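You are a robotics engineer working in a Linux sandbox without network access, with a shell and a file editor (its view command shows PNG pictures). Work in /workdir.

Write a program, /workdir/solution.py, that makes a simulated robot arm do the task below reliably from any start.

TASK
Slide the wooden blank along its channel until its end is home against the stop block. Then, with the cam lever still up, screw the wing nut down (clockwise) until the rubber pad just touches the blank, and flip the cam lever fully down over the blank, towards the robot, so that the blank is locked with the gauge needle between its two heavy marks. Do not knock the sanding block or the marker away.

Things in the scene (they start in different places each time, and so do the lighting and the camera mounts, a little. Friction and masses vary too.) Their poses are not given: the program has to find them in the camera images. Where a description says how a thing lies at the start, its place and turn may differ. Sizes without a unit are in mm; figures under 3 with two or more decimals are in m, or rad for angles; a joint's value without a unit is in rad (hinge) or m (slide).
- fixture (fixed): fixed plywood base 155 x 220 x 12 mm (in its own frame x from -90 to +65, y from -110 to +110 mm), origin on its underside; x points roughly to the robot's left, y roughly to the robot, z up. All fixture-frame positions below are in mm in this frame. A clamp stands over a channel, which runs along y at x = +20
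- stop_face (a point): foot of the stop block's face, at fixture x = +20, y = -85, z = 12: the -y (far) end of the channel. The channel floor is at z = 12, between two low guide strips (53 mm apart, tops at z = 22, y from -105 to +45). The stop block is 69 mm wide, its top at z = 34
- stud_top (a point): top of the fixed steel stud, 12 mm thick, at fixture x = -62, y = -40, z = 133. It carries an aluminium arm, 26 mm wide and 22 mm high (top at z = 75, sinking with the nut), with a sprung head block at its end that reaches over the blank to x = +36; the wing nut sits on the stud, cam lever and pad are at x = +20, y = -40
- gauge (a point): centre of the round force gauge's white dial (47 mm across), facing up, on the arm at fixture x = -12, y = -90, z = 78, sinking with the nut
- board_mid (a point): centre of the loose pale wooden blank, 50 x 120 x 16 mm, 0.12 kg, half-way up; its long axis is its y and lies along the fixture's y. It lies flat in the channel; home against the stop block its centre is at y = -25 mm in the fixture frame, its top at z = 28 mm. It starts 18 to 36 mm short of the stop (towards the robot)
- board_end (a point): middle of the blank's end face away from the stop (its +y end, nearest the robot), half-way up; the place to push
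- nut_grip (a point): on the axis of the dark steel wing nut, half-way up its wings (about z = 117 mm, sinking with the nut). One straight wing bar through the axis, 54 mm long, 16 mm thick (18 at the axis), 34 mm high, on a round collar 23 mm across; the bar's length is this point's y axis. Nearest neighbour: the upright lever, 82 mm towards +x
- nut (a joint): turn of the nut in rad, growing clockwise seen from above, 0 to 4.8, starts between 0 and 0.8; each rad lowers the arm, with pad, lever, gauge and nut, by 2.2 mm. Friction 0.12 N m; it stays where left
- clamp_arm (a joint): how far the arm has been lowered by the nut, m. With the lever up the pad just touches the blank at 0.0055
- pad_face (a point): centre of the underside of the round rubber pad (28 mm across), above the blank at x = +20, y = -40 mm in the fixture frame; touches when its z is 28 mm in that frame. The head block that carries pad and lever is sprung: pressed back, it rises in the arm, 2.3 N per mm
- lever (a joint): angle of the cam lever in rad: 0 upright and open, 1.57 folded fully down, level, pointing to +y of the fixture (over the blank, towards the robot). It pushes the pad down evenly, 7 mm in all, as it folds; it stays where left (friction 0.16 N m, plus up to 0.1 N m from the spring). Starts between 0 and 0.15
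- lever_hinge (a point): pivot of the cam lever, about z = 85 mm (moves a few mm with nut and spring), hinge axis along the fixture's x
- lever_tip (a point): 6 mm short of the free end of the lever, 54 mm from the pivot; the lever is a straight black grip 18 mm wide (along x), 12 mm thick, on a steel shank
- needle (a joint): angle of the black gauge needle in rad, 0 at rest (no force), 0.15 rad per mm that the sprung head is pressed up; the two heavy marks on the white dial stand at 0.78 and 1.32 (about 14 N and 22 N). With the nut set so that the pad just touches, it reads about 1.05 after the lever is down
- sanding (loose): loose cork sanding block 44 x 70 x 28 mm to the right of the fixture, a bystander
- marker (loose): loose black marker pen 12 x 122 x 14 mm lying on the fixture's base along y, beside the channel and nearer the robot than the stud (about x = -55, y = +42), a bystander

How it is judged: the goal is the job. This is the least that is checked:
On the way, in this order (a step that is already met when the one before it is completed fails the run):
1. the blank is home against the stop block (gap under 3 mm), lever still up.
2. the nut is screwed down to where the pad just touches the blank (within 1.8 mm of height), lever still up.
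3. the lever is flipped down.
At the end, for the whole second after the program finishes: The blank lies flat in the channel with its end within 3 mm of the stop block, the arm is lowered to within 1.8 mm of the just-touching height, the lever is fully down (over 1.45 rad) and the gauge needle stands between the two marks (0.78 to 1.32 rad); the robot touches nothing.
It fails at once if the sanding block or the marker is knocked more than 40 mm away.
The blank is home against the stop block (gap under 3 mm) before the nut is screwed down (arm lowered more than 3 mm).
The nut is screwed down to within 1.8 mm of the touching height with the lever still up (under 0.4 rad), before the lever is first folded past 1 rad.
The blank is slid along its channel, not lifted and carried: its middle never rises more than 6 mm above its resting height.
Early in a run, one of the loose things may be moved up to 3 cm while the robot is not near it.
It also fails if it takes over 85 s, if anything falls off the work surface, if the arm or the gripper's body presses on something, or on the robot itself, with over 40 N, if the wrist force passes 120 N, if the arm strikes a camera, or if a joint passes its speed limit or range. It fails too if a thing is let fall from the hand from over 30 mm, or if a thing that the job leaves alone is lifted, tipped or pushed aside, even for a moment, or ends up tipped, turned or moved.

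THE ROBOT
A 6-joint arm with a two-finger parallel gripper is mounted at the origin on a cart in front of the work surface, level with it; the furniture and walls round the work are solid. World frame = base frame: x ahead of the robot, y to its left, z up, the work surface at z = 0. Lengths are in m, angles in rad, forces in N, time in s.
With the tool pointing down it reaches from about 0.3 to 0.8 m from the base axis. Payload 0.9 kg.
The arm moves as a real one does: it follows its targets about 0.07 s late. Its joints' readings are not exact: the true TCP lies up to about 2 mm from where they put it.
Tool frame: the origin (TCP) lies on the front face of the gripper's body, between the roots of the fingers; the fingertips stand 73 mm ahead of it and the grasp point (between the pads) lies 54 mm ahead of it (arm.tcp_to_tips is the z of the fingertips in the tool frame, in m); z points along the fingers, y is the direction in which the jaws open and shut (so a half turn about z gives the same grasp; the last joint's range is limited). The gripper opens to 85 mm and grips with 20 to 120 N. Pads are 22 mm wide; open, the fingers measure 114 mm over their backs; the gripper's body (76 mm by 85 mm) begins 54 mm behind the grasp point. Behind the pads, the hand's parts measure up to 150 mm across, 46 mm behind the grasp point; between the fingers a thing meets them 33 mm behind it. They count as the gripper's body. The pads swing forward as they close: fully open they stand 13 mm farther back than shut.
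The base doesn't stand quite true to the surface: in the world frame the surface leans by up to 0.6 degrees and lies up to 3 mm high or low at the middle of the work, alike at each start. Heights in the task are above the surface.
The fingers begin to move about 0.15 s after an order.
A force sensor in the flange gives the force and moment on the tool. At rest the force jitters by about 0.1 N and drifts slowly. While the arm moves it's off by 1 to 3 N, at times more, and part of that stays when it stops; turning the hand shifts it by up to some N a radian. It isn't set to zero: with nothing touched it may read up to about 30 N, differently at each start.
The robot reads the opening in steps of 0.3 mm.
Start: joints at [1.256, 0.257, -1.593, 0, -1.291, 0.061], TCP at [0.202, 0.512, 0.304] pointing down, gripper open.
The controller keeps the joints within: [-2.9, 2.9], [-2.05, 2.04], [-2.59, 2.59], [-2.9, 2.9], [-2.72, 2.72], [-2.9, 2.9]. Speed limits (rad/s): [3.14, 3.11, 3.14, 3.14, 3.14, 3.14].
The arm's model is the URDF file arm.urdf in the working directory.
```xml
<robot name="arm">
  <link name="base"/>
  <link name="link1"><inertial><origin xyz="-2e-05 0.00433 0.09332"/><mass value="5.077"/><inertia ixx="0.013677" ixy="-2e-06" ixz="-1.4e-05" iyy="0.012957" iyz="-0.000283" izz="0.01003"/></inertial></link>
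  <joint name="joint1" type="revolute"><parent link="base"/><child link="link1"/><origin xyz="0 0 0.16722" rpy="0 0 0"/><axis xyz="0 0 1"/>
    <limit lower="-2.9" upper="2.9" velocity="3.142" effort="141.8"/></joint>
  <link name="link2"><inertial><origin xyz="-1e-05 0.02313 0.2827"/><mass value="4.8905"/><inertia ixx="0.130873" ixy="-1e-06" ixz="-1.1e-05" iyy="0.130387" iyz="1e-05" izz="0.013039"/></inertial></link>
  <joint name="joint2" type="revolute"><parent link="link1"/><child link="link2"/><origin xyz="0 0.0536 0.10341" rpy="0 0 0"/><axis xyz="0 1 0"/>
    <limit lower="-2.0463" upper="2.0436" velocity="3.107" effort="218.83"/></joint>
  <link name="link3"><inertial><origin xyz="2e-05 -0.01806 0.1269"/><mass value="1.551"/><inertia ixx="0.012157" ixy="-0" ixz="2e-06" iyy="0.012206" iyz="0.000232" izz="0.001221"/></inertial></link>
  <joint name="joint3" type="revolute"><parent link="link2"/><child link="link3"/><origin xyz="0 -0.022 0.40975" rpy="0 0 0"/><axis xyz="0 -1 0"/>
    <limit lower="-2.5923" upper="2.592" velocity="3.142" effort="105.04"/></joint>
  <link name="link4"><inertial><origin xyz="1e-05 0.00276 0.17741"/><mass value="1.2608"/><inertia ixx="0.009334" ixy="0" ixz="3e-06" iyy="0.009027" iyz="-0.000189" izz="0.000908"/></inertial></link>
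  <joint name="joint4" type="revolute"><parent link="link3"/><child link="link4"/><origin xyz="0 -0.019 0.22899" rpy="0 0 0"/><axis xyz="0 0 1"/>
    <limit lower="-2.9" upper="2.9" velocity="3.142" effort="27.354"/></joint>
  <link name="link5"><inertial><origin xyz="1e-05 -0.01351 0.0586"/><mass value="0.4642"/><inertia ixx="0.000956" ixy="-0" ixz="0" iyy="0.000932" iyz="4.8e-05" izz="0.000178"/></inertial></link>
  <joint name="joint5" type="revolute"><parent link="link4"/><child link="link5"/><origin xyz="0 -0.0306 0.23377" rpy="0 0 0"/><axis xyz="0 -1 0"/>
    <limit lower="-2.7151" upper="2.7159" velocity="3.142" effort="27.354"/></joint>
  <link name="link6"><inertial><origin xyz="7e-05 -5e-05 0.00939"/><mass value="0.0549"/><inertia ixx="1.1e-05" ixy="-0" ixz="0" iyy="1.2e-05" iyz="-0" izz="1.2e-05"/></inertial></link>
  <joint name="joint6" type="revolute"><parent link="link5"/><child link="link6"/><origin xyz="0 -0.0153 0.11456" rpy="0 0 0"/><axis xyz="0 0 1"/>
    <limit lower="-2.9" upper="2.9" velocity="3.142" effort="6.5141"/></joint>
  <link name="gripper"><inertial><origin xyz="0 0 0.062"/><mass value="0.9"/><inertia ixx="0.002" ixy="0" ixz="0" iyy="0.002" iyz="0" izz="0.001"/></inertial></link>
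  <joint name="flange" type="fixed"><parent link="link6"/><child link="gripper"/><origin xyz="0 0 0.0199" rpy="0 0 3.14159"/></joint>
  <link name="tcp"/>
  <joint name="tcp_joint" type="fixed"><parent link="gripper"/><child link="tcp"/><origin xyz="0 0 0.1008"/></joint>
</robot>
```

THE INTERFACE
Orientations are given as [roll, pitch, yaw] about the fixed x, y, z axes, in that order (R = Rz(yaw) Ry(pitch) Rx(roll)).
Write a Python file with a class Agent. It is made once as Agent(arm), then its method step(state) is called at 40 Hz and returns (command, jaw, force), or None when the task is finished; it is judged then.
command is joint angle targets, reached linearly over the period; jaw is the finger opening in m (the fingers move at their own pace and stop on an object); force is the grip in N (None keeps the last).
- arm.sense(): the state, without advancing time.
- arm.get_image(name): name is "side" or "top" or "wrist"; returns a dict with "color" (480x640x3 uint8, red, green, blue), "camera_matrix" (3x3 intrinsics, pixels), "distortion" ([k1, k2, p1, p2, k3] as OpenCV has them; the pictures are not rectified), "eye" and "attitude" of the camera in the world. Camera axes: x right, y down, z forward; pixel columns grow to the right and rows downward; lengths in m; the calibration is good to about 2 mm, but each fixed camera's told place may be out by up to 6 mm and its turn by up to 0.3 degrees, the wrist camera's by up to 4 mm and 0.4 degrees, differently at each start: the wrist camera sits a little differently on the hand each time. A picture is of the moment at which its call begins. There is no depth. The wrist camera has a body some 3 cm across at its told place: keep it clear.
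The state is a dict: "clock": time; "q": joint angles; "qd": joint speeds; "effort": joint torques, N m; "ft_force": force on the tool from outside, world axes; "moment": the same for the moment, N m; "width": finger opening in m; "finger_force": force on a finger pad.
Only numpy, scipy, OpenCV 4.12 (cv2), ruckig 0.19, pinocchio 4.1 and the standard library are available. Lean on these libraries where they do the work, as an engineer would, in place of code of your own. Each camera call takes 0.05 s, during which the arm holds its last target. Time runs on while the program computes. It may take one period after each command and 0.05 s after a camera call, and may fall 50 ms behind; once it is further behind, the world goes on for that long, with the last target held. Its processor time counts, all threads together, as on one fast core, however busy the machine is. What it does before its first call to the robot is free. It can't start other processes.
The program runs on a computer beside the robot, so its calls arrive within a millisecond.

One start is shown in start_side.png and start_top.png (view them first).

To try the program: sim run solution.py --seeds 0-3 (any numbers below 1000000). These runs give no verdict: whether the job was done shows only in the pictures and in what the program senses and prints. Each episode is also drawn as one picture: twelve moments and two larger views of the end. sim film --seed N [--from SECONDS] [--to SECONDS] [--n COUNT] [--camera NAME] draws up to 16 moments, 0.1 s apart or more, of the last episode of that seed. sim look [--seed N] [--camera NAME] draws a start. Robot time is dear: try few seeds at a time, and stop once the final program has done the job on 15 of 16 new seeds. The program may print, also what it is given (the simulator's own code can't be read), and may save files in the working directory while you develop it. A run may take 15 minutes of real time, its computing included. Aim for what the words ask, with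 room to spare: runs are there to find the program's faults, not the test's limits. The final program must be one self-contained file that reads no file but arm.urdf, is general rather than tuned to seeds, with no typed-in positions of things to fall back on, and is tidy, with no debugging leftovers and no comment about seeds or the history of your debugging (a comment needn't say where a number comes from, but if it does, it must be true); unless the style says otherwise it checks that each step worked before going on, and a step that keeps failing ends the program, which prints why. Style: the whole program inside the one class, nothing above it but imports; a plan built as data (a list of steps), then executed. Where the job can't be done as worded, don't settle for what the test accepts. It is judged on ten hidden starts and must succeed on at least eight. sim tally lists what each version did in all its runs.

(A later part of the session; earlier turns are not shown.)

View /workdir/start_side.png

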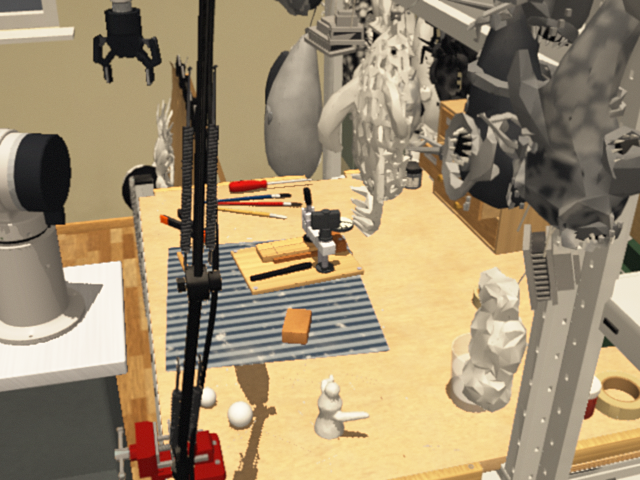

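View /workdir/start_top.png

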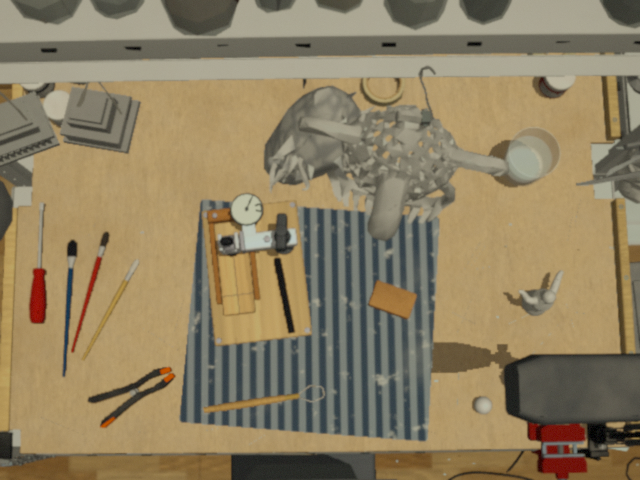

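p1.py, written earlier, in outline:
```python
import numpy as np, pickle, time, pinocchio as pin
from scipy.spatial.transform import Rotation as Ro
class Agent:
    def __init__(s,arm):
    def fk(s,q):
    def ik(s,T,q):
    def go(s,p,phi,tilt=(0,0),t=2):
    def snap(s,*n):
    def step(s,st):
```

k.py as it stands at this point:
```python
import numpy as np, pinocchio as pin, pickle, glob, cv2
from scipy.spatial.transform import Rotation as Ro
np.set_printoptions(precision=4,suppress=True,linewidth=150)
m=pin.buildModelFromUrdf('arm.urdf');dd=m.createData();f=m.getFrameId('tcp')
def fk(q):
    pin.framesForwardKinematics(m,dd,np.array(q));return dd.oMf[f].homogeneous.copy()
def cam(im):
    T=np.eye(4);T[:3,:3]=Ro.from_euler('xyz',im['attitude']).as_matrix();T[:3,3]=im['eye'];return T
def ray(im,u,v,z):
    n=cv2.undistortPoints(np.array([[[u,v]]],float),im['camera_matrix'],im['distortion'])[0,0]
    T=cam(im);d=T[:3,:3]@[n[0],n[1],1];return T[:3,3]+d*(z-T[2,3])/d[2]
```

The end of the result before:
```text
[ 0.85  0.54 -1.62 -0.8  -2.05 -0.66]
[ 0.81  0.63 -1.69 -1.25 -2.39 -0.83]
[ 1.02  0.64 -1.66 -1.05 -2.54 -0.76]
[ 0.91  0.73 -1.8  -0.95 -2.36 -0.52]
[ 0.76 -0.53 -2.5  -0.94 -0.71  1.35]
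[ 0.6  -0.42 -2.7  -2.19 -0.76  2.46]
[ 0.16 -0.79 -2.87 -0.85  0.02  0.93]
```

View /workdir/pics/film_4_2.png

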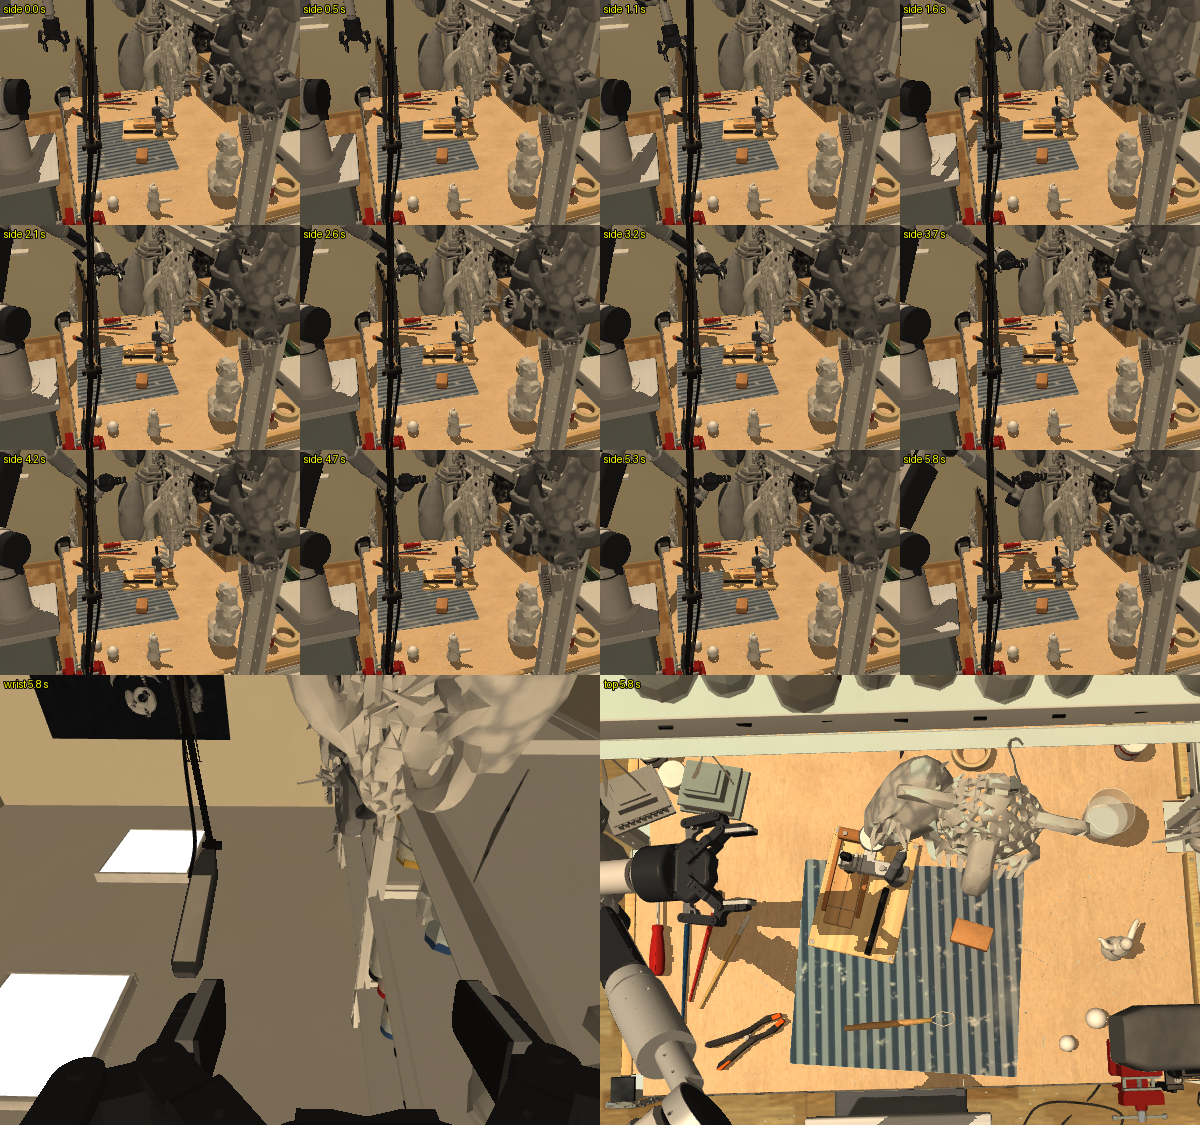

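```bash
cd /workdir; cat core.txt > p1.py; cat >> p1.py <<'E'
    tag='b'
    def run(s):
        s.snap('top','side')
        yield from s.go([.42,.22,.33],90,(-75,0),t=2.);s.snap('wrist')
        yield from s.go([.42,.22,.40],90,(-110,0),t=1.);s.snap('wrist')
        yield from s.go([.33,.30,.40],90,(-110,0),t=1.);s.snap('wrist')
        yield from s.go([.42,.22,.28],90,(-110,0),t=1.);s.snap('wrist')
        yield from s.go([.36,.15,.42],0,(0,-50),t=2.);s.snap('wrist')
        yield from s.go([.38,.15,.52],0,(0,-80),t=1.5);s.snap('wrist')
        yield from s.go([.38,-.03,.52],0,(0,-80),t=2);s.snap('wrist')
E
python3 - <<'E'
import sys;sys.path.insert(0,'/workdir')
import os;os.chdir('/workdir')
import p1,numpy as np
a=p1.Agent(None);a.q=np.array([1.256,.257,-1.593,0,-1.291,.061]);a.snap=lambda *n:None
for _ in a.run():pass
E
sim run p1.py --seeds 2
python3 -c "
from k import *
L=pickle.load(open(glob.glob('d/b_*')[0],'rb'))
I=[i['color'][:,:,::-1] for i in L]
cv2.imwrite('m2.png',np.vstack([np.hstack(I[0:3]),np.hstack(I[3:6]),np.hstack(I[6:9])]))
"
```

View /workdir/m2.png

```text
[ 0.85  0.54 -1.62 -0.8  -2.05 -0.66]
[ 0.81  0.63 -1.69 -1.25 -2.39 -0.83]
[ 1.02  0.64 -1.66 -1.05 -2.54 -0.76]
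[ 0.83  0.83 -1.68 -1.07 -2.33 -0.59]
[ 0.78 -0.59 -2.32 -0.77 -0.88  1.12]
[ 0.75 -0.67 -2.4  -1.49 -0.74  1.63]
[ 0.02 -0.87 -2.4  -0.09 -0.23  0.09]
seed 2: ran (14.35 s)
  peaks (forces smoothed over 0.04 s; joint_speed as a share of its limit): {'wrist_N': 1.01, 'joint_speed': 0.49}
  printed:
    [ 0.85  0.54 -1.62 -0.8  -2.05 -0.66]
    [ 0.81  0.63 -1.69 -1.25 -2.39 -0.83]
    [ 1.02  0.64 -1.66 -1.05 -2.54 -0.76]
    [ 0.83  0.83 -1.68 -1.07 -2.33 -0.59]
    [ 0.78 -0.59 -2.32 -0.77 -0.88  1.12]
    [ 0.75 -0.67 -2.4  -1.49 -0.74  1.63]
    [ 0.02 -0.87 -2.4  -0.09 -0.23  0.09]
    0.31618669896028717
seed 2 drawn, picture: /workdir/pics/film_5_2.png
1 run
```

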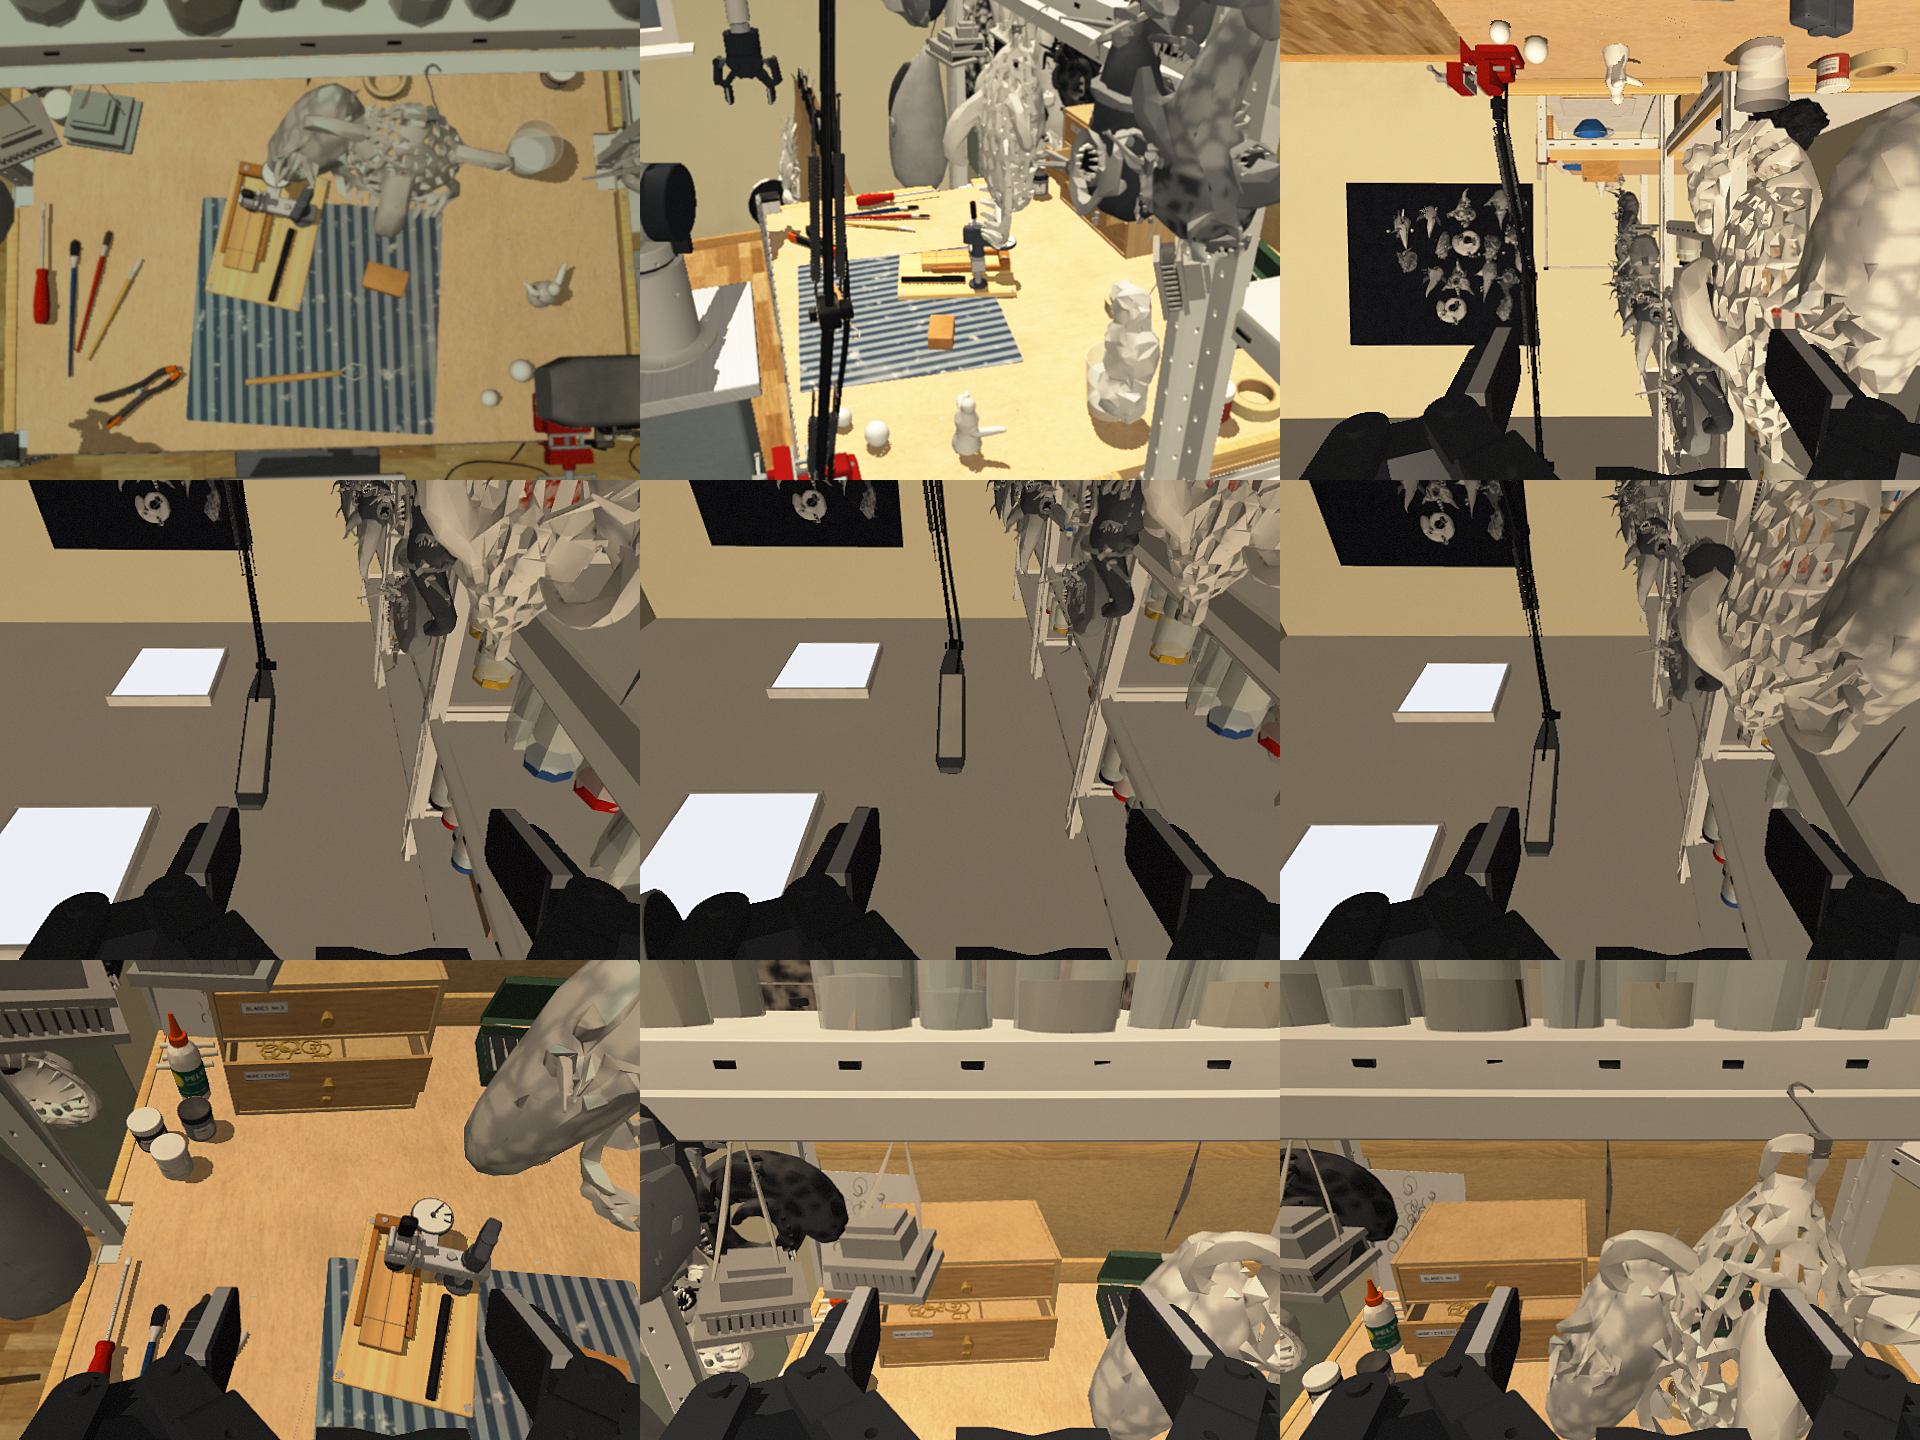

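```bash
cd /workdir; cat > h.py <<'E'
from k import *
L=pickle.load(open(glob.glob('d/b_*')[0],'rb'))
def proj(im,P):
    T=np.linalg.inv(cam(im));C=P@T[:3,:3].T+T[:3,3];n=C[:,:2]/C[:,2:];n=n*(1+im['distortion'][0]*np.minimum((n*n).sum(1),1))[:,None];K=im['camera_matrix'];return n*K[0,0]+K[:2,2]
polys={0:[(265,165),(272,125),(300,92),(335,82),(362,98),(385,100),(430,100),(462,135),(512,155),(512,172),(460,175),(450,210),(408,218),(398,237),(372,235),(370,208),(335,200),(290,195)],
1:[(248,140),(255,80),(285,40),(300,60),(330,70),(350,30),(390,20),(405,70),(430,165),(400,200),(375,245),(355,250),(338,225),(335,190),(305,165),(300,185),(265,187)],
2:[(402,150),(450,120),(510,125),(545,170),(575,110),(640,95),(900,95),(900,700),(440,700),(430,390),(393,320),(395,265),(420,255),(410,200)],
6:[(464,190),(480,120),(530,40),(570,0),(640,-300),(1200,-300),(1200,400),(640,275),(590,250),(575,190),(530,205),(490,215)],
8:[(268,460),(270,370),(300,290),(340,270),(400,275),(430,270),(480,215),(485,175),(550,170),(565,320),(900,330),(900,900),(268,900)]}
g=np.stack(np.meshgrid(np.arange(.3,.85,.01),np.arange(-.35,.25,.01),np.arange(.1,.7,.01),indexing='ij'),-1).reshape(-1,3);ok=np.ones(len(g),bool)
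from matplotlib.path import Path
for i,p in polys.items(): ok&=Path(p).contains_points(proj(L[i],g))
G=g[ok];np.save('hull.npy',G)
print('rows y, cols z: min x')
zs=np.arange(.14,.62,.03);print('     ',' '.join('%4d'%round(z*1e3) for z in zs))
for y in np.arange(.14,-.26,-.02):
    print('%5d'%round(y*1e3),' '.join(('%4d'%round(1e3*G[m,0].min()) if (m:=(abs(G[:,1]-y)<.011)&(abs(G[:,2]-z)<.016)).any() else '   .') for z in zs))
def tri(*o):
    A=[];B=[]
    for i,u,v in o:
        im=L[i];c=cam(im)[:3,3];r=ray(im,u,v,0)-c;r/=np.linalg.norm(r);P=np.eye(3)-np.outer(r,r);A.append(P);B.append(P@c)
    x=np.linalg.lstsq(np.vstack(A),np.hstack(B),rcond=None);print(x[0],x[1]**.5)
tri((0,131,152),(7,293,334));tri((0,63,143),(7,184,316));tri((7,461,103),(8,214,102));tri((7,560,182),(8,328,181));tri((0,430,65),(8,520,124))
E
python3 h.py 2>&1 || true
```

```text
Traceback (most recent call last):
  File "/workdir/h.py", line 11, in <module>
    from matplotlib.path import Path
ModuleNotFoundError: No module named 'matplotlib'
```

```bash
cd /workdir; python3 - <<'E'
s=open('h.py').read()
s=s.replace("from matplotlib.path import Path\n","""def inside(p,uv):
    M=np.zeros((2000,2000),np.uint8);cv2.fillPoly(M,[np.array(p,np.int32)+500],1);u=np.clip(uv+500,0,1999).astype(int);return M[u[:,1],u[:,0]]>0
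""").replace("Path(p).contains_points(proj(L[i],g))","inside(p,proj(L[i],g))")
open('h.py','w').write(s)
E
python3 h.py
```

```text
rows y, cols z: min x
       140  170  200  230  260  290  320  350  380  410  440  470  500  530  560  590
  140    .    .    .    .    .    .    .    .    .    .    .    .    .    .    .    .
  120    .    .    .    .    .    .    .    .    .    .    .    .    .    .    .    .
  100    .    .    .    .    .    .    .    .    .    .    .    .    .    .    .    .
   80    .    .    .    .    .    .    .    .    .    .    .    .    .    .    .    .
   60    .    .    .    .    .    .    .    .    .    .    .    .    .    .    .    .
   40    .    .    .  590  590  610    .    .    .    .    .    .    .    .    .    .
   20    .    .  590  570  560  550  550  550  540  530    .    .    .    .    .    .
    0    .    .  590  570  560  550  540  530  530  520  520    .    .    .    .    .
  -20    .  640  590  580  550  540  540  530  530  520  520    .    .    .    .    .
  -40    .  630  600  550  550  540  530  530  520  520  510  560    .    .    .    .
  -60    .  630  550  550  540  540  530  520  520  510  510  550    .    .    .    .
  -80    .  630  550  540  540  530  520  520  510  510  510  540    .    .    .    .
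 -100    .  550  530  530  520  500  490  480  480  500  510  530  550    .    .    .
 -120    .  550  530  530  520  510  490  480  480  500  520  520  560    .    .    .
 -140    .  550  530  520  520  510  490  490  490  500  520  530  580    .    .    .
 -160    .  550  530  520  520  510  510  510  500  500  520  550  600    .    .    .
 -180    .    .  530  530  520  520  510  510  500  500  520  570    .    .    .    .
 -200    .    .  530  530  530  520  520  510  510  510  540    .    .    .    .    .
 -220    .    .  540  530  530  540  550  550  550  540    .    .    .    .    .    .
 -240    .    .    .    .  570  570  560  560  550  550    .    .    .    .    .    .
[0.5836 0.1882 0.3941] [0.0061]
[0.5971 0.272  0.3995] [0.0025]
[0.651  0.0605 0.5517] [0.0003]
[ 0.6443 -0.0231  0.4934] [0.0005]
[ 0.6283 -0.1526  0.5413] [0.0039]
```

```bash
cd /workdir; cat core.txt > p2.py; cat >> p2.py <<'E'
    tag='c'
    def probe(s,d,dist):
        T=s.fk(s.q);f0=s.st['ft_force'].copy();e0=s.st['effort'].copy();q0=s.q.copy();n=int(dist/.0005);hit=False;g0=pin.computeGeneralizedGravity(s.m,s.d,s.q).copy()
        for i in range(n):
            T.translation=T.translation+np.array(d)*.0005;s.q=s.ik(T,s.q);yield
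            df=s.st['ft_force']-f0;de=s.st['effort']-e0-pin.computeGeneralizedGravity(s.m,s.d,s.q)+g0
            if i%40==0:print(T.translation.round(3),df.round(1),de.round(1))
            if np.linalg.norm(df)>6:hit=True;break
        print('hit' if hit else 'free',s.fk(s.st['q']).translation.round(3),df.round(1),s.st['moment'].round(2));s.snap('top','side','wrist')
        q1=s.q.copy()
        for i in range(1,41):
            u=i/40;s.q=q1+(q0-q1)*u*u*(3-2*u);yield
    def run(s):
        s.snap('top');s.jaw=0
        for y in (.0,-.07):
            yield from s.go([.45,y,.24],165,t=2.5 if y==0 else 1)
            yield from s.probe([1,0,0],.18)
E
sim run p2.py --seeds 2
```

```text
seed 2: ran (25.75 s)
  peaks (forces smoothed over 0.04 s; joint_speed as a share of its limit): {'wrist_N': 1.03, 'joint_speed': 0.65}
  printed:
    [ 0.07  0.08 -1.95 -0.   -1.11 -2.81]
    [0.45 0.   0.24] [-0.1 -0.2 -0.2] [-0.2  1.6  0.6 -0.   0.  -0. ]
    [0.47 0.   0.24] [-1.  -0.3  1. ] [-0.7 19.9  8.7 -0.1 -1.8 -0. ]
    [0.49 0.   0.24] [ 0.1 -1.   0.4] [-0.7 19.9  8.7 -0.2 -1.8 -0. ]
    [0.51 0.   0.24] [-0.7 -1.1  0.8] [-0.7 20.   8.7 -0.3 -1.8 -0. ]
    [0.53 0.   0.24] [-0.4 -0.7  1.2] [-0.8 20.   8.7 -0.4 -1.8 -0. ]
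    [0.55 0.   0.24] [-1.2 -1.1  0.1] [-0.8 20.1  8.7 -0.5 -1.8 -0. ]
    [0.57 0.   0.24] [-0.2 -0.9  0.1] [-0.8 20.1  8.7 -0.6 -1.8 -0. ]
    [0.59 0.   0.24] [-1.  -0.6 -0.4] [-0.8 20.2  8.7 -0.7 -1.8 -0. ]
    [0.61 0.   0.24] [-1.3 -1.   0.2] [-0.8 20.2  8.7 -0.8 -1.8 -0. ]
    free [ 0.629 -0.     0.24 ] [-0.1 -1.   0.8] [-0.21  0.08  0.02]
    [-0.08  0.09 -1.93 -0.   -1.12 -2.96]
    [ 0.45 -0.07  0.24] [-0.4  0.1 -0.5] [ 0.3  1.8  0.5  0.  -0.   0. ]
    [ 0.47 -0.07  0.24] [-0.9 -0.1  0.9] [ 5.4  0.7  0.1  0.6 -1.3  0.1]
    [ 0.49 -0.07  0.24] [-0.1 -0.6  0.5] [ 5.4  0.8  0.1  1.2 -1.3  0.2]
    [ 0.51 -0.07  0.24] [-0.8 -0.2  0.3] [ 5.4  0.8  0.1  1.4 -1.3  0.3]
    [ 0.53 -0.07  0.24] [-0.5 -0.3  1. ] [ 5.4  0.9  0.1  1.4 -1.3  0.4]
    [ 0.55 -0.07  0.24] [-0.8 -0.4  0.5] [ 5.4  0.9  0.1  1.3 -1.3  0.3]
    [ 0.57 -0.07  0.24] [-0.6 -1.2  0.4] [ 5.4  1.   0.1  1.2 -1.3  0.3]
    [ 0.59 -0.07  0.24] [-0.7 -0.3  0.4] [ 5.4  1.   0.1  1.1 -1.3  0.3]
    [ 0.61 -0.07  0.24] [-0.7 -1.   1. ] [ 5.4  1.1  0.1  1.  -1.3  0.2]
    free [ 0.629 -0.07   0.24 ] [-1.1 -0.5  0.6] [-0.21  0.09  0.02]
    0.31618669896028717
seed 2 drawn, picture: /workdir/pics/film_6_2.png
1 run
```

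View /workdir/pics/film_6_2.png

```bash
cd /workdir; python3 -c "
from k import *
L=pickle.load(open(glob.glob('d/c_*')[0],'rb'))
I=[i['color'][:,:,::-1] for i in L]
cv2.imwrite('m2.png',np.vstack([np.hstack(I[1:4]),np.hstack(I[4:7])]))
"
```

View /workdir/m2.png

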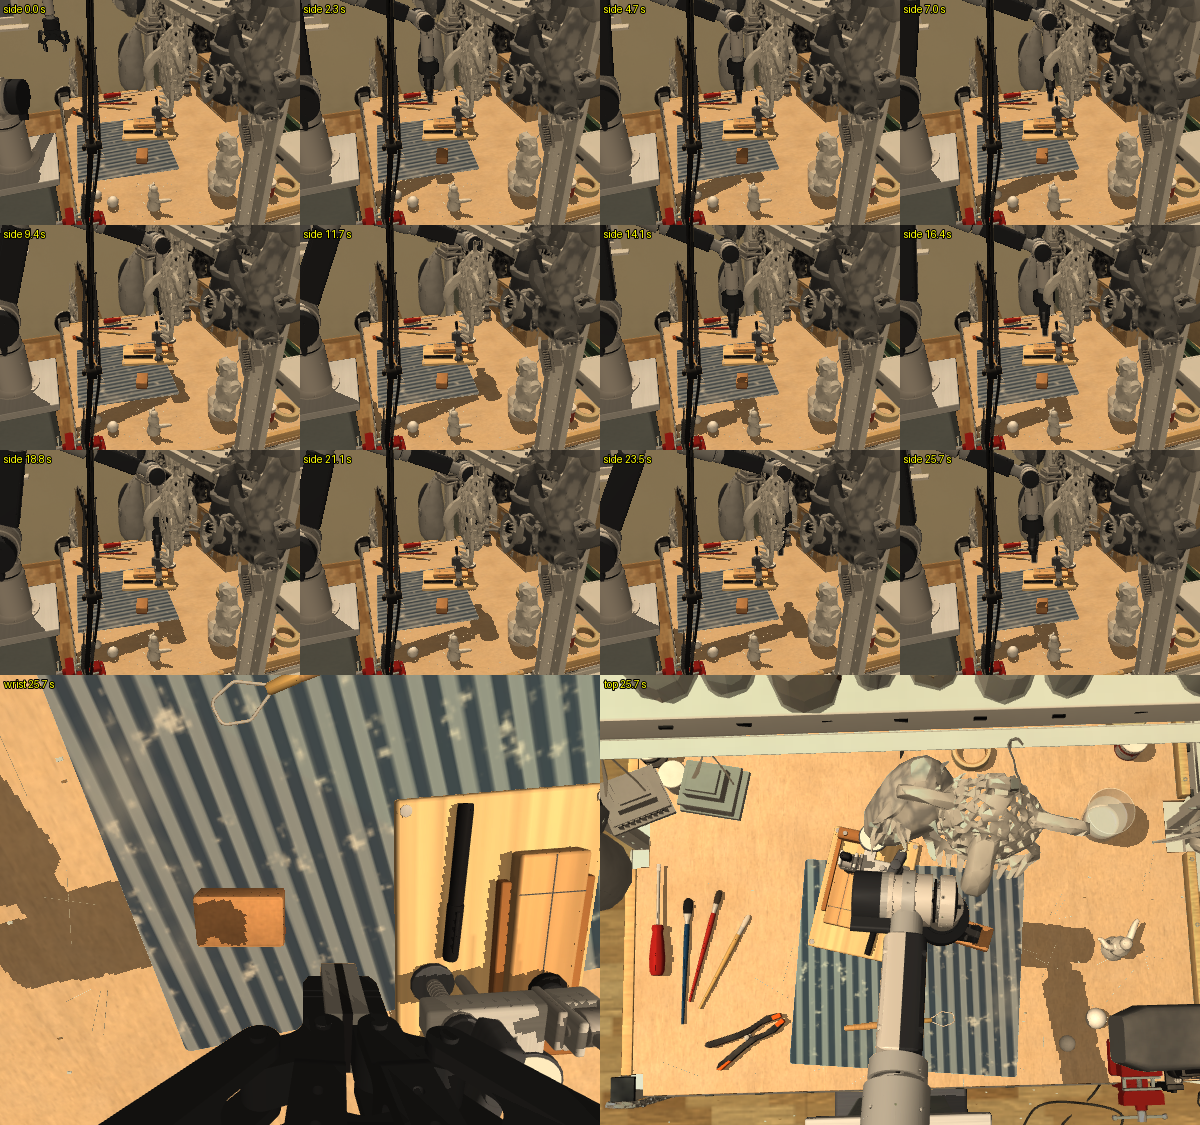

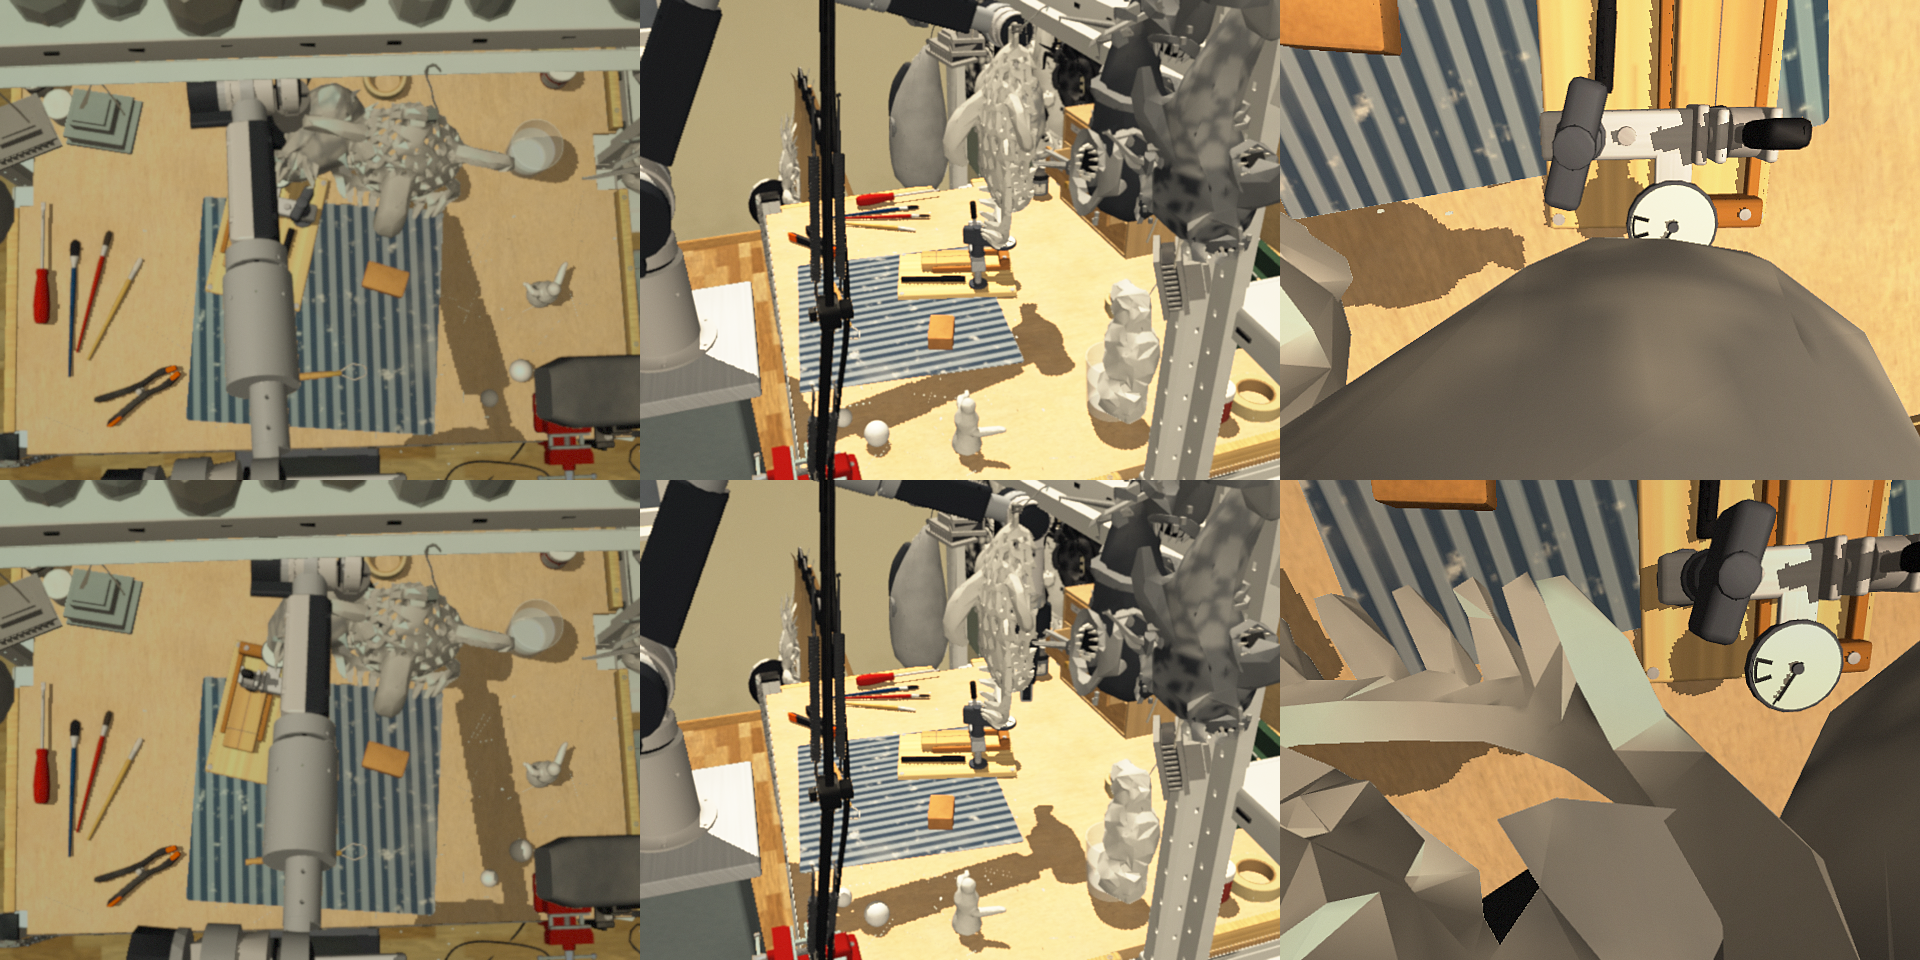

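```bash
cd /workdir; cat > o2.py <<'E'
from k import *
from scipy.optimize import least_squares
C=pickle.load(open(glob.glob('d/c_*')[0],'rb'))
for i,ps in ((1,[(190,85),(190,125),(306,90),(306,110)]),(4,[(252,85),(252,113),(373,90),(373,105)])):
    T=fk(C[i]['q']);print(T[:3,3],[ (ray(C[i],*p,.5)-T[:3,3])[:2] for p in ps])
L=pickle.load(open(glob.glob('d/a_*')[0],'rb'))
def proj(im,P):
    T=np.linalg.inv(cam(im));return cv2.projectPoints(np.array(P,float),cv2.Rodrigues(T[:3,:3])[0],T[:3,3],im['camera_matrix'],im['distortion'])[0][:,0]
x=[0.5404,0.0607,0.0017,1.321]
def W(x,P): return Ro.from_euler('z',x[3]).apply(np.array(P)/1e3)+x[:3]
def ortho(im,z):
    X,Y=np.meshgrid(np.arange(80,-110,-.33333),np.arange(-125,125,.33333));uv=proj(im,W(x,np.c_[X.ravel(),Y.ravel(),np.full(X.size,z)])).reshape(*X.shape,2).astype(np.float32)
    return cv2.remap(im['color'][:,:,::-1],uv,None,cv2.INTER_CUBIC)
B=pickle.load(open(glob.glob('d/b_*')[0],'rb'))
o=[ortho(L[6],12),ortho(L[6],34),ortho(B[6],12),ortho(C[3],12),ortho(C[6],77),ortho(C[3],133)]
cv2.imwrite('m.png',np.vstack([np.hstack(o[:3]),np.hstack(o[3:])]))
E
python3 o2.py
```

View /workdir/m.png

```text
[ 0.6288 -0.      0.24  ] [array([0.001 , 0.1063]), array([-0.0441,  0.1066]), array([-0.009, -0.02 ]), array([-0.0315, -0.0193])]
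[ 0.6288 -0.07    0.24  ] [array([-0.0014,  0.1086]), array([-0.0329,  0.1092]), array([-0.0113, -0.0227]), array([-0.0282, -0.022 ])]
```

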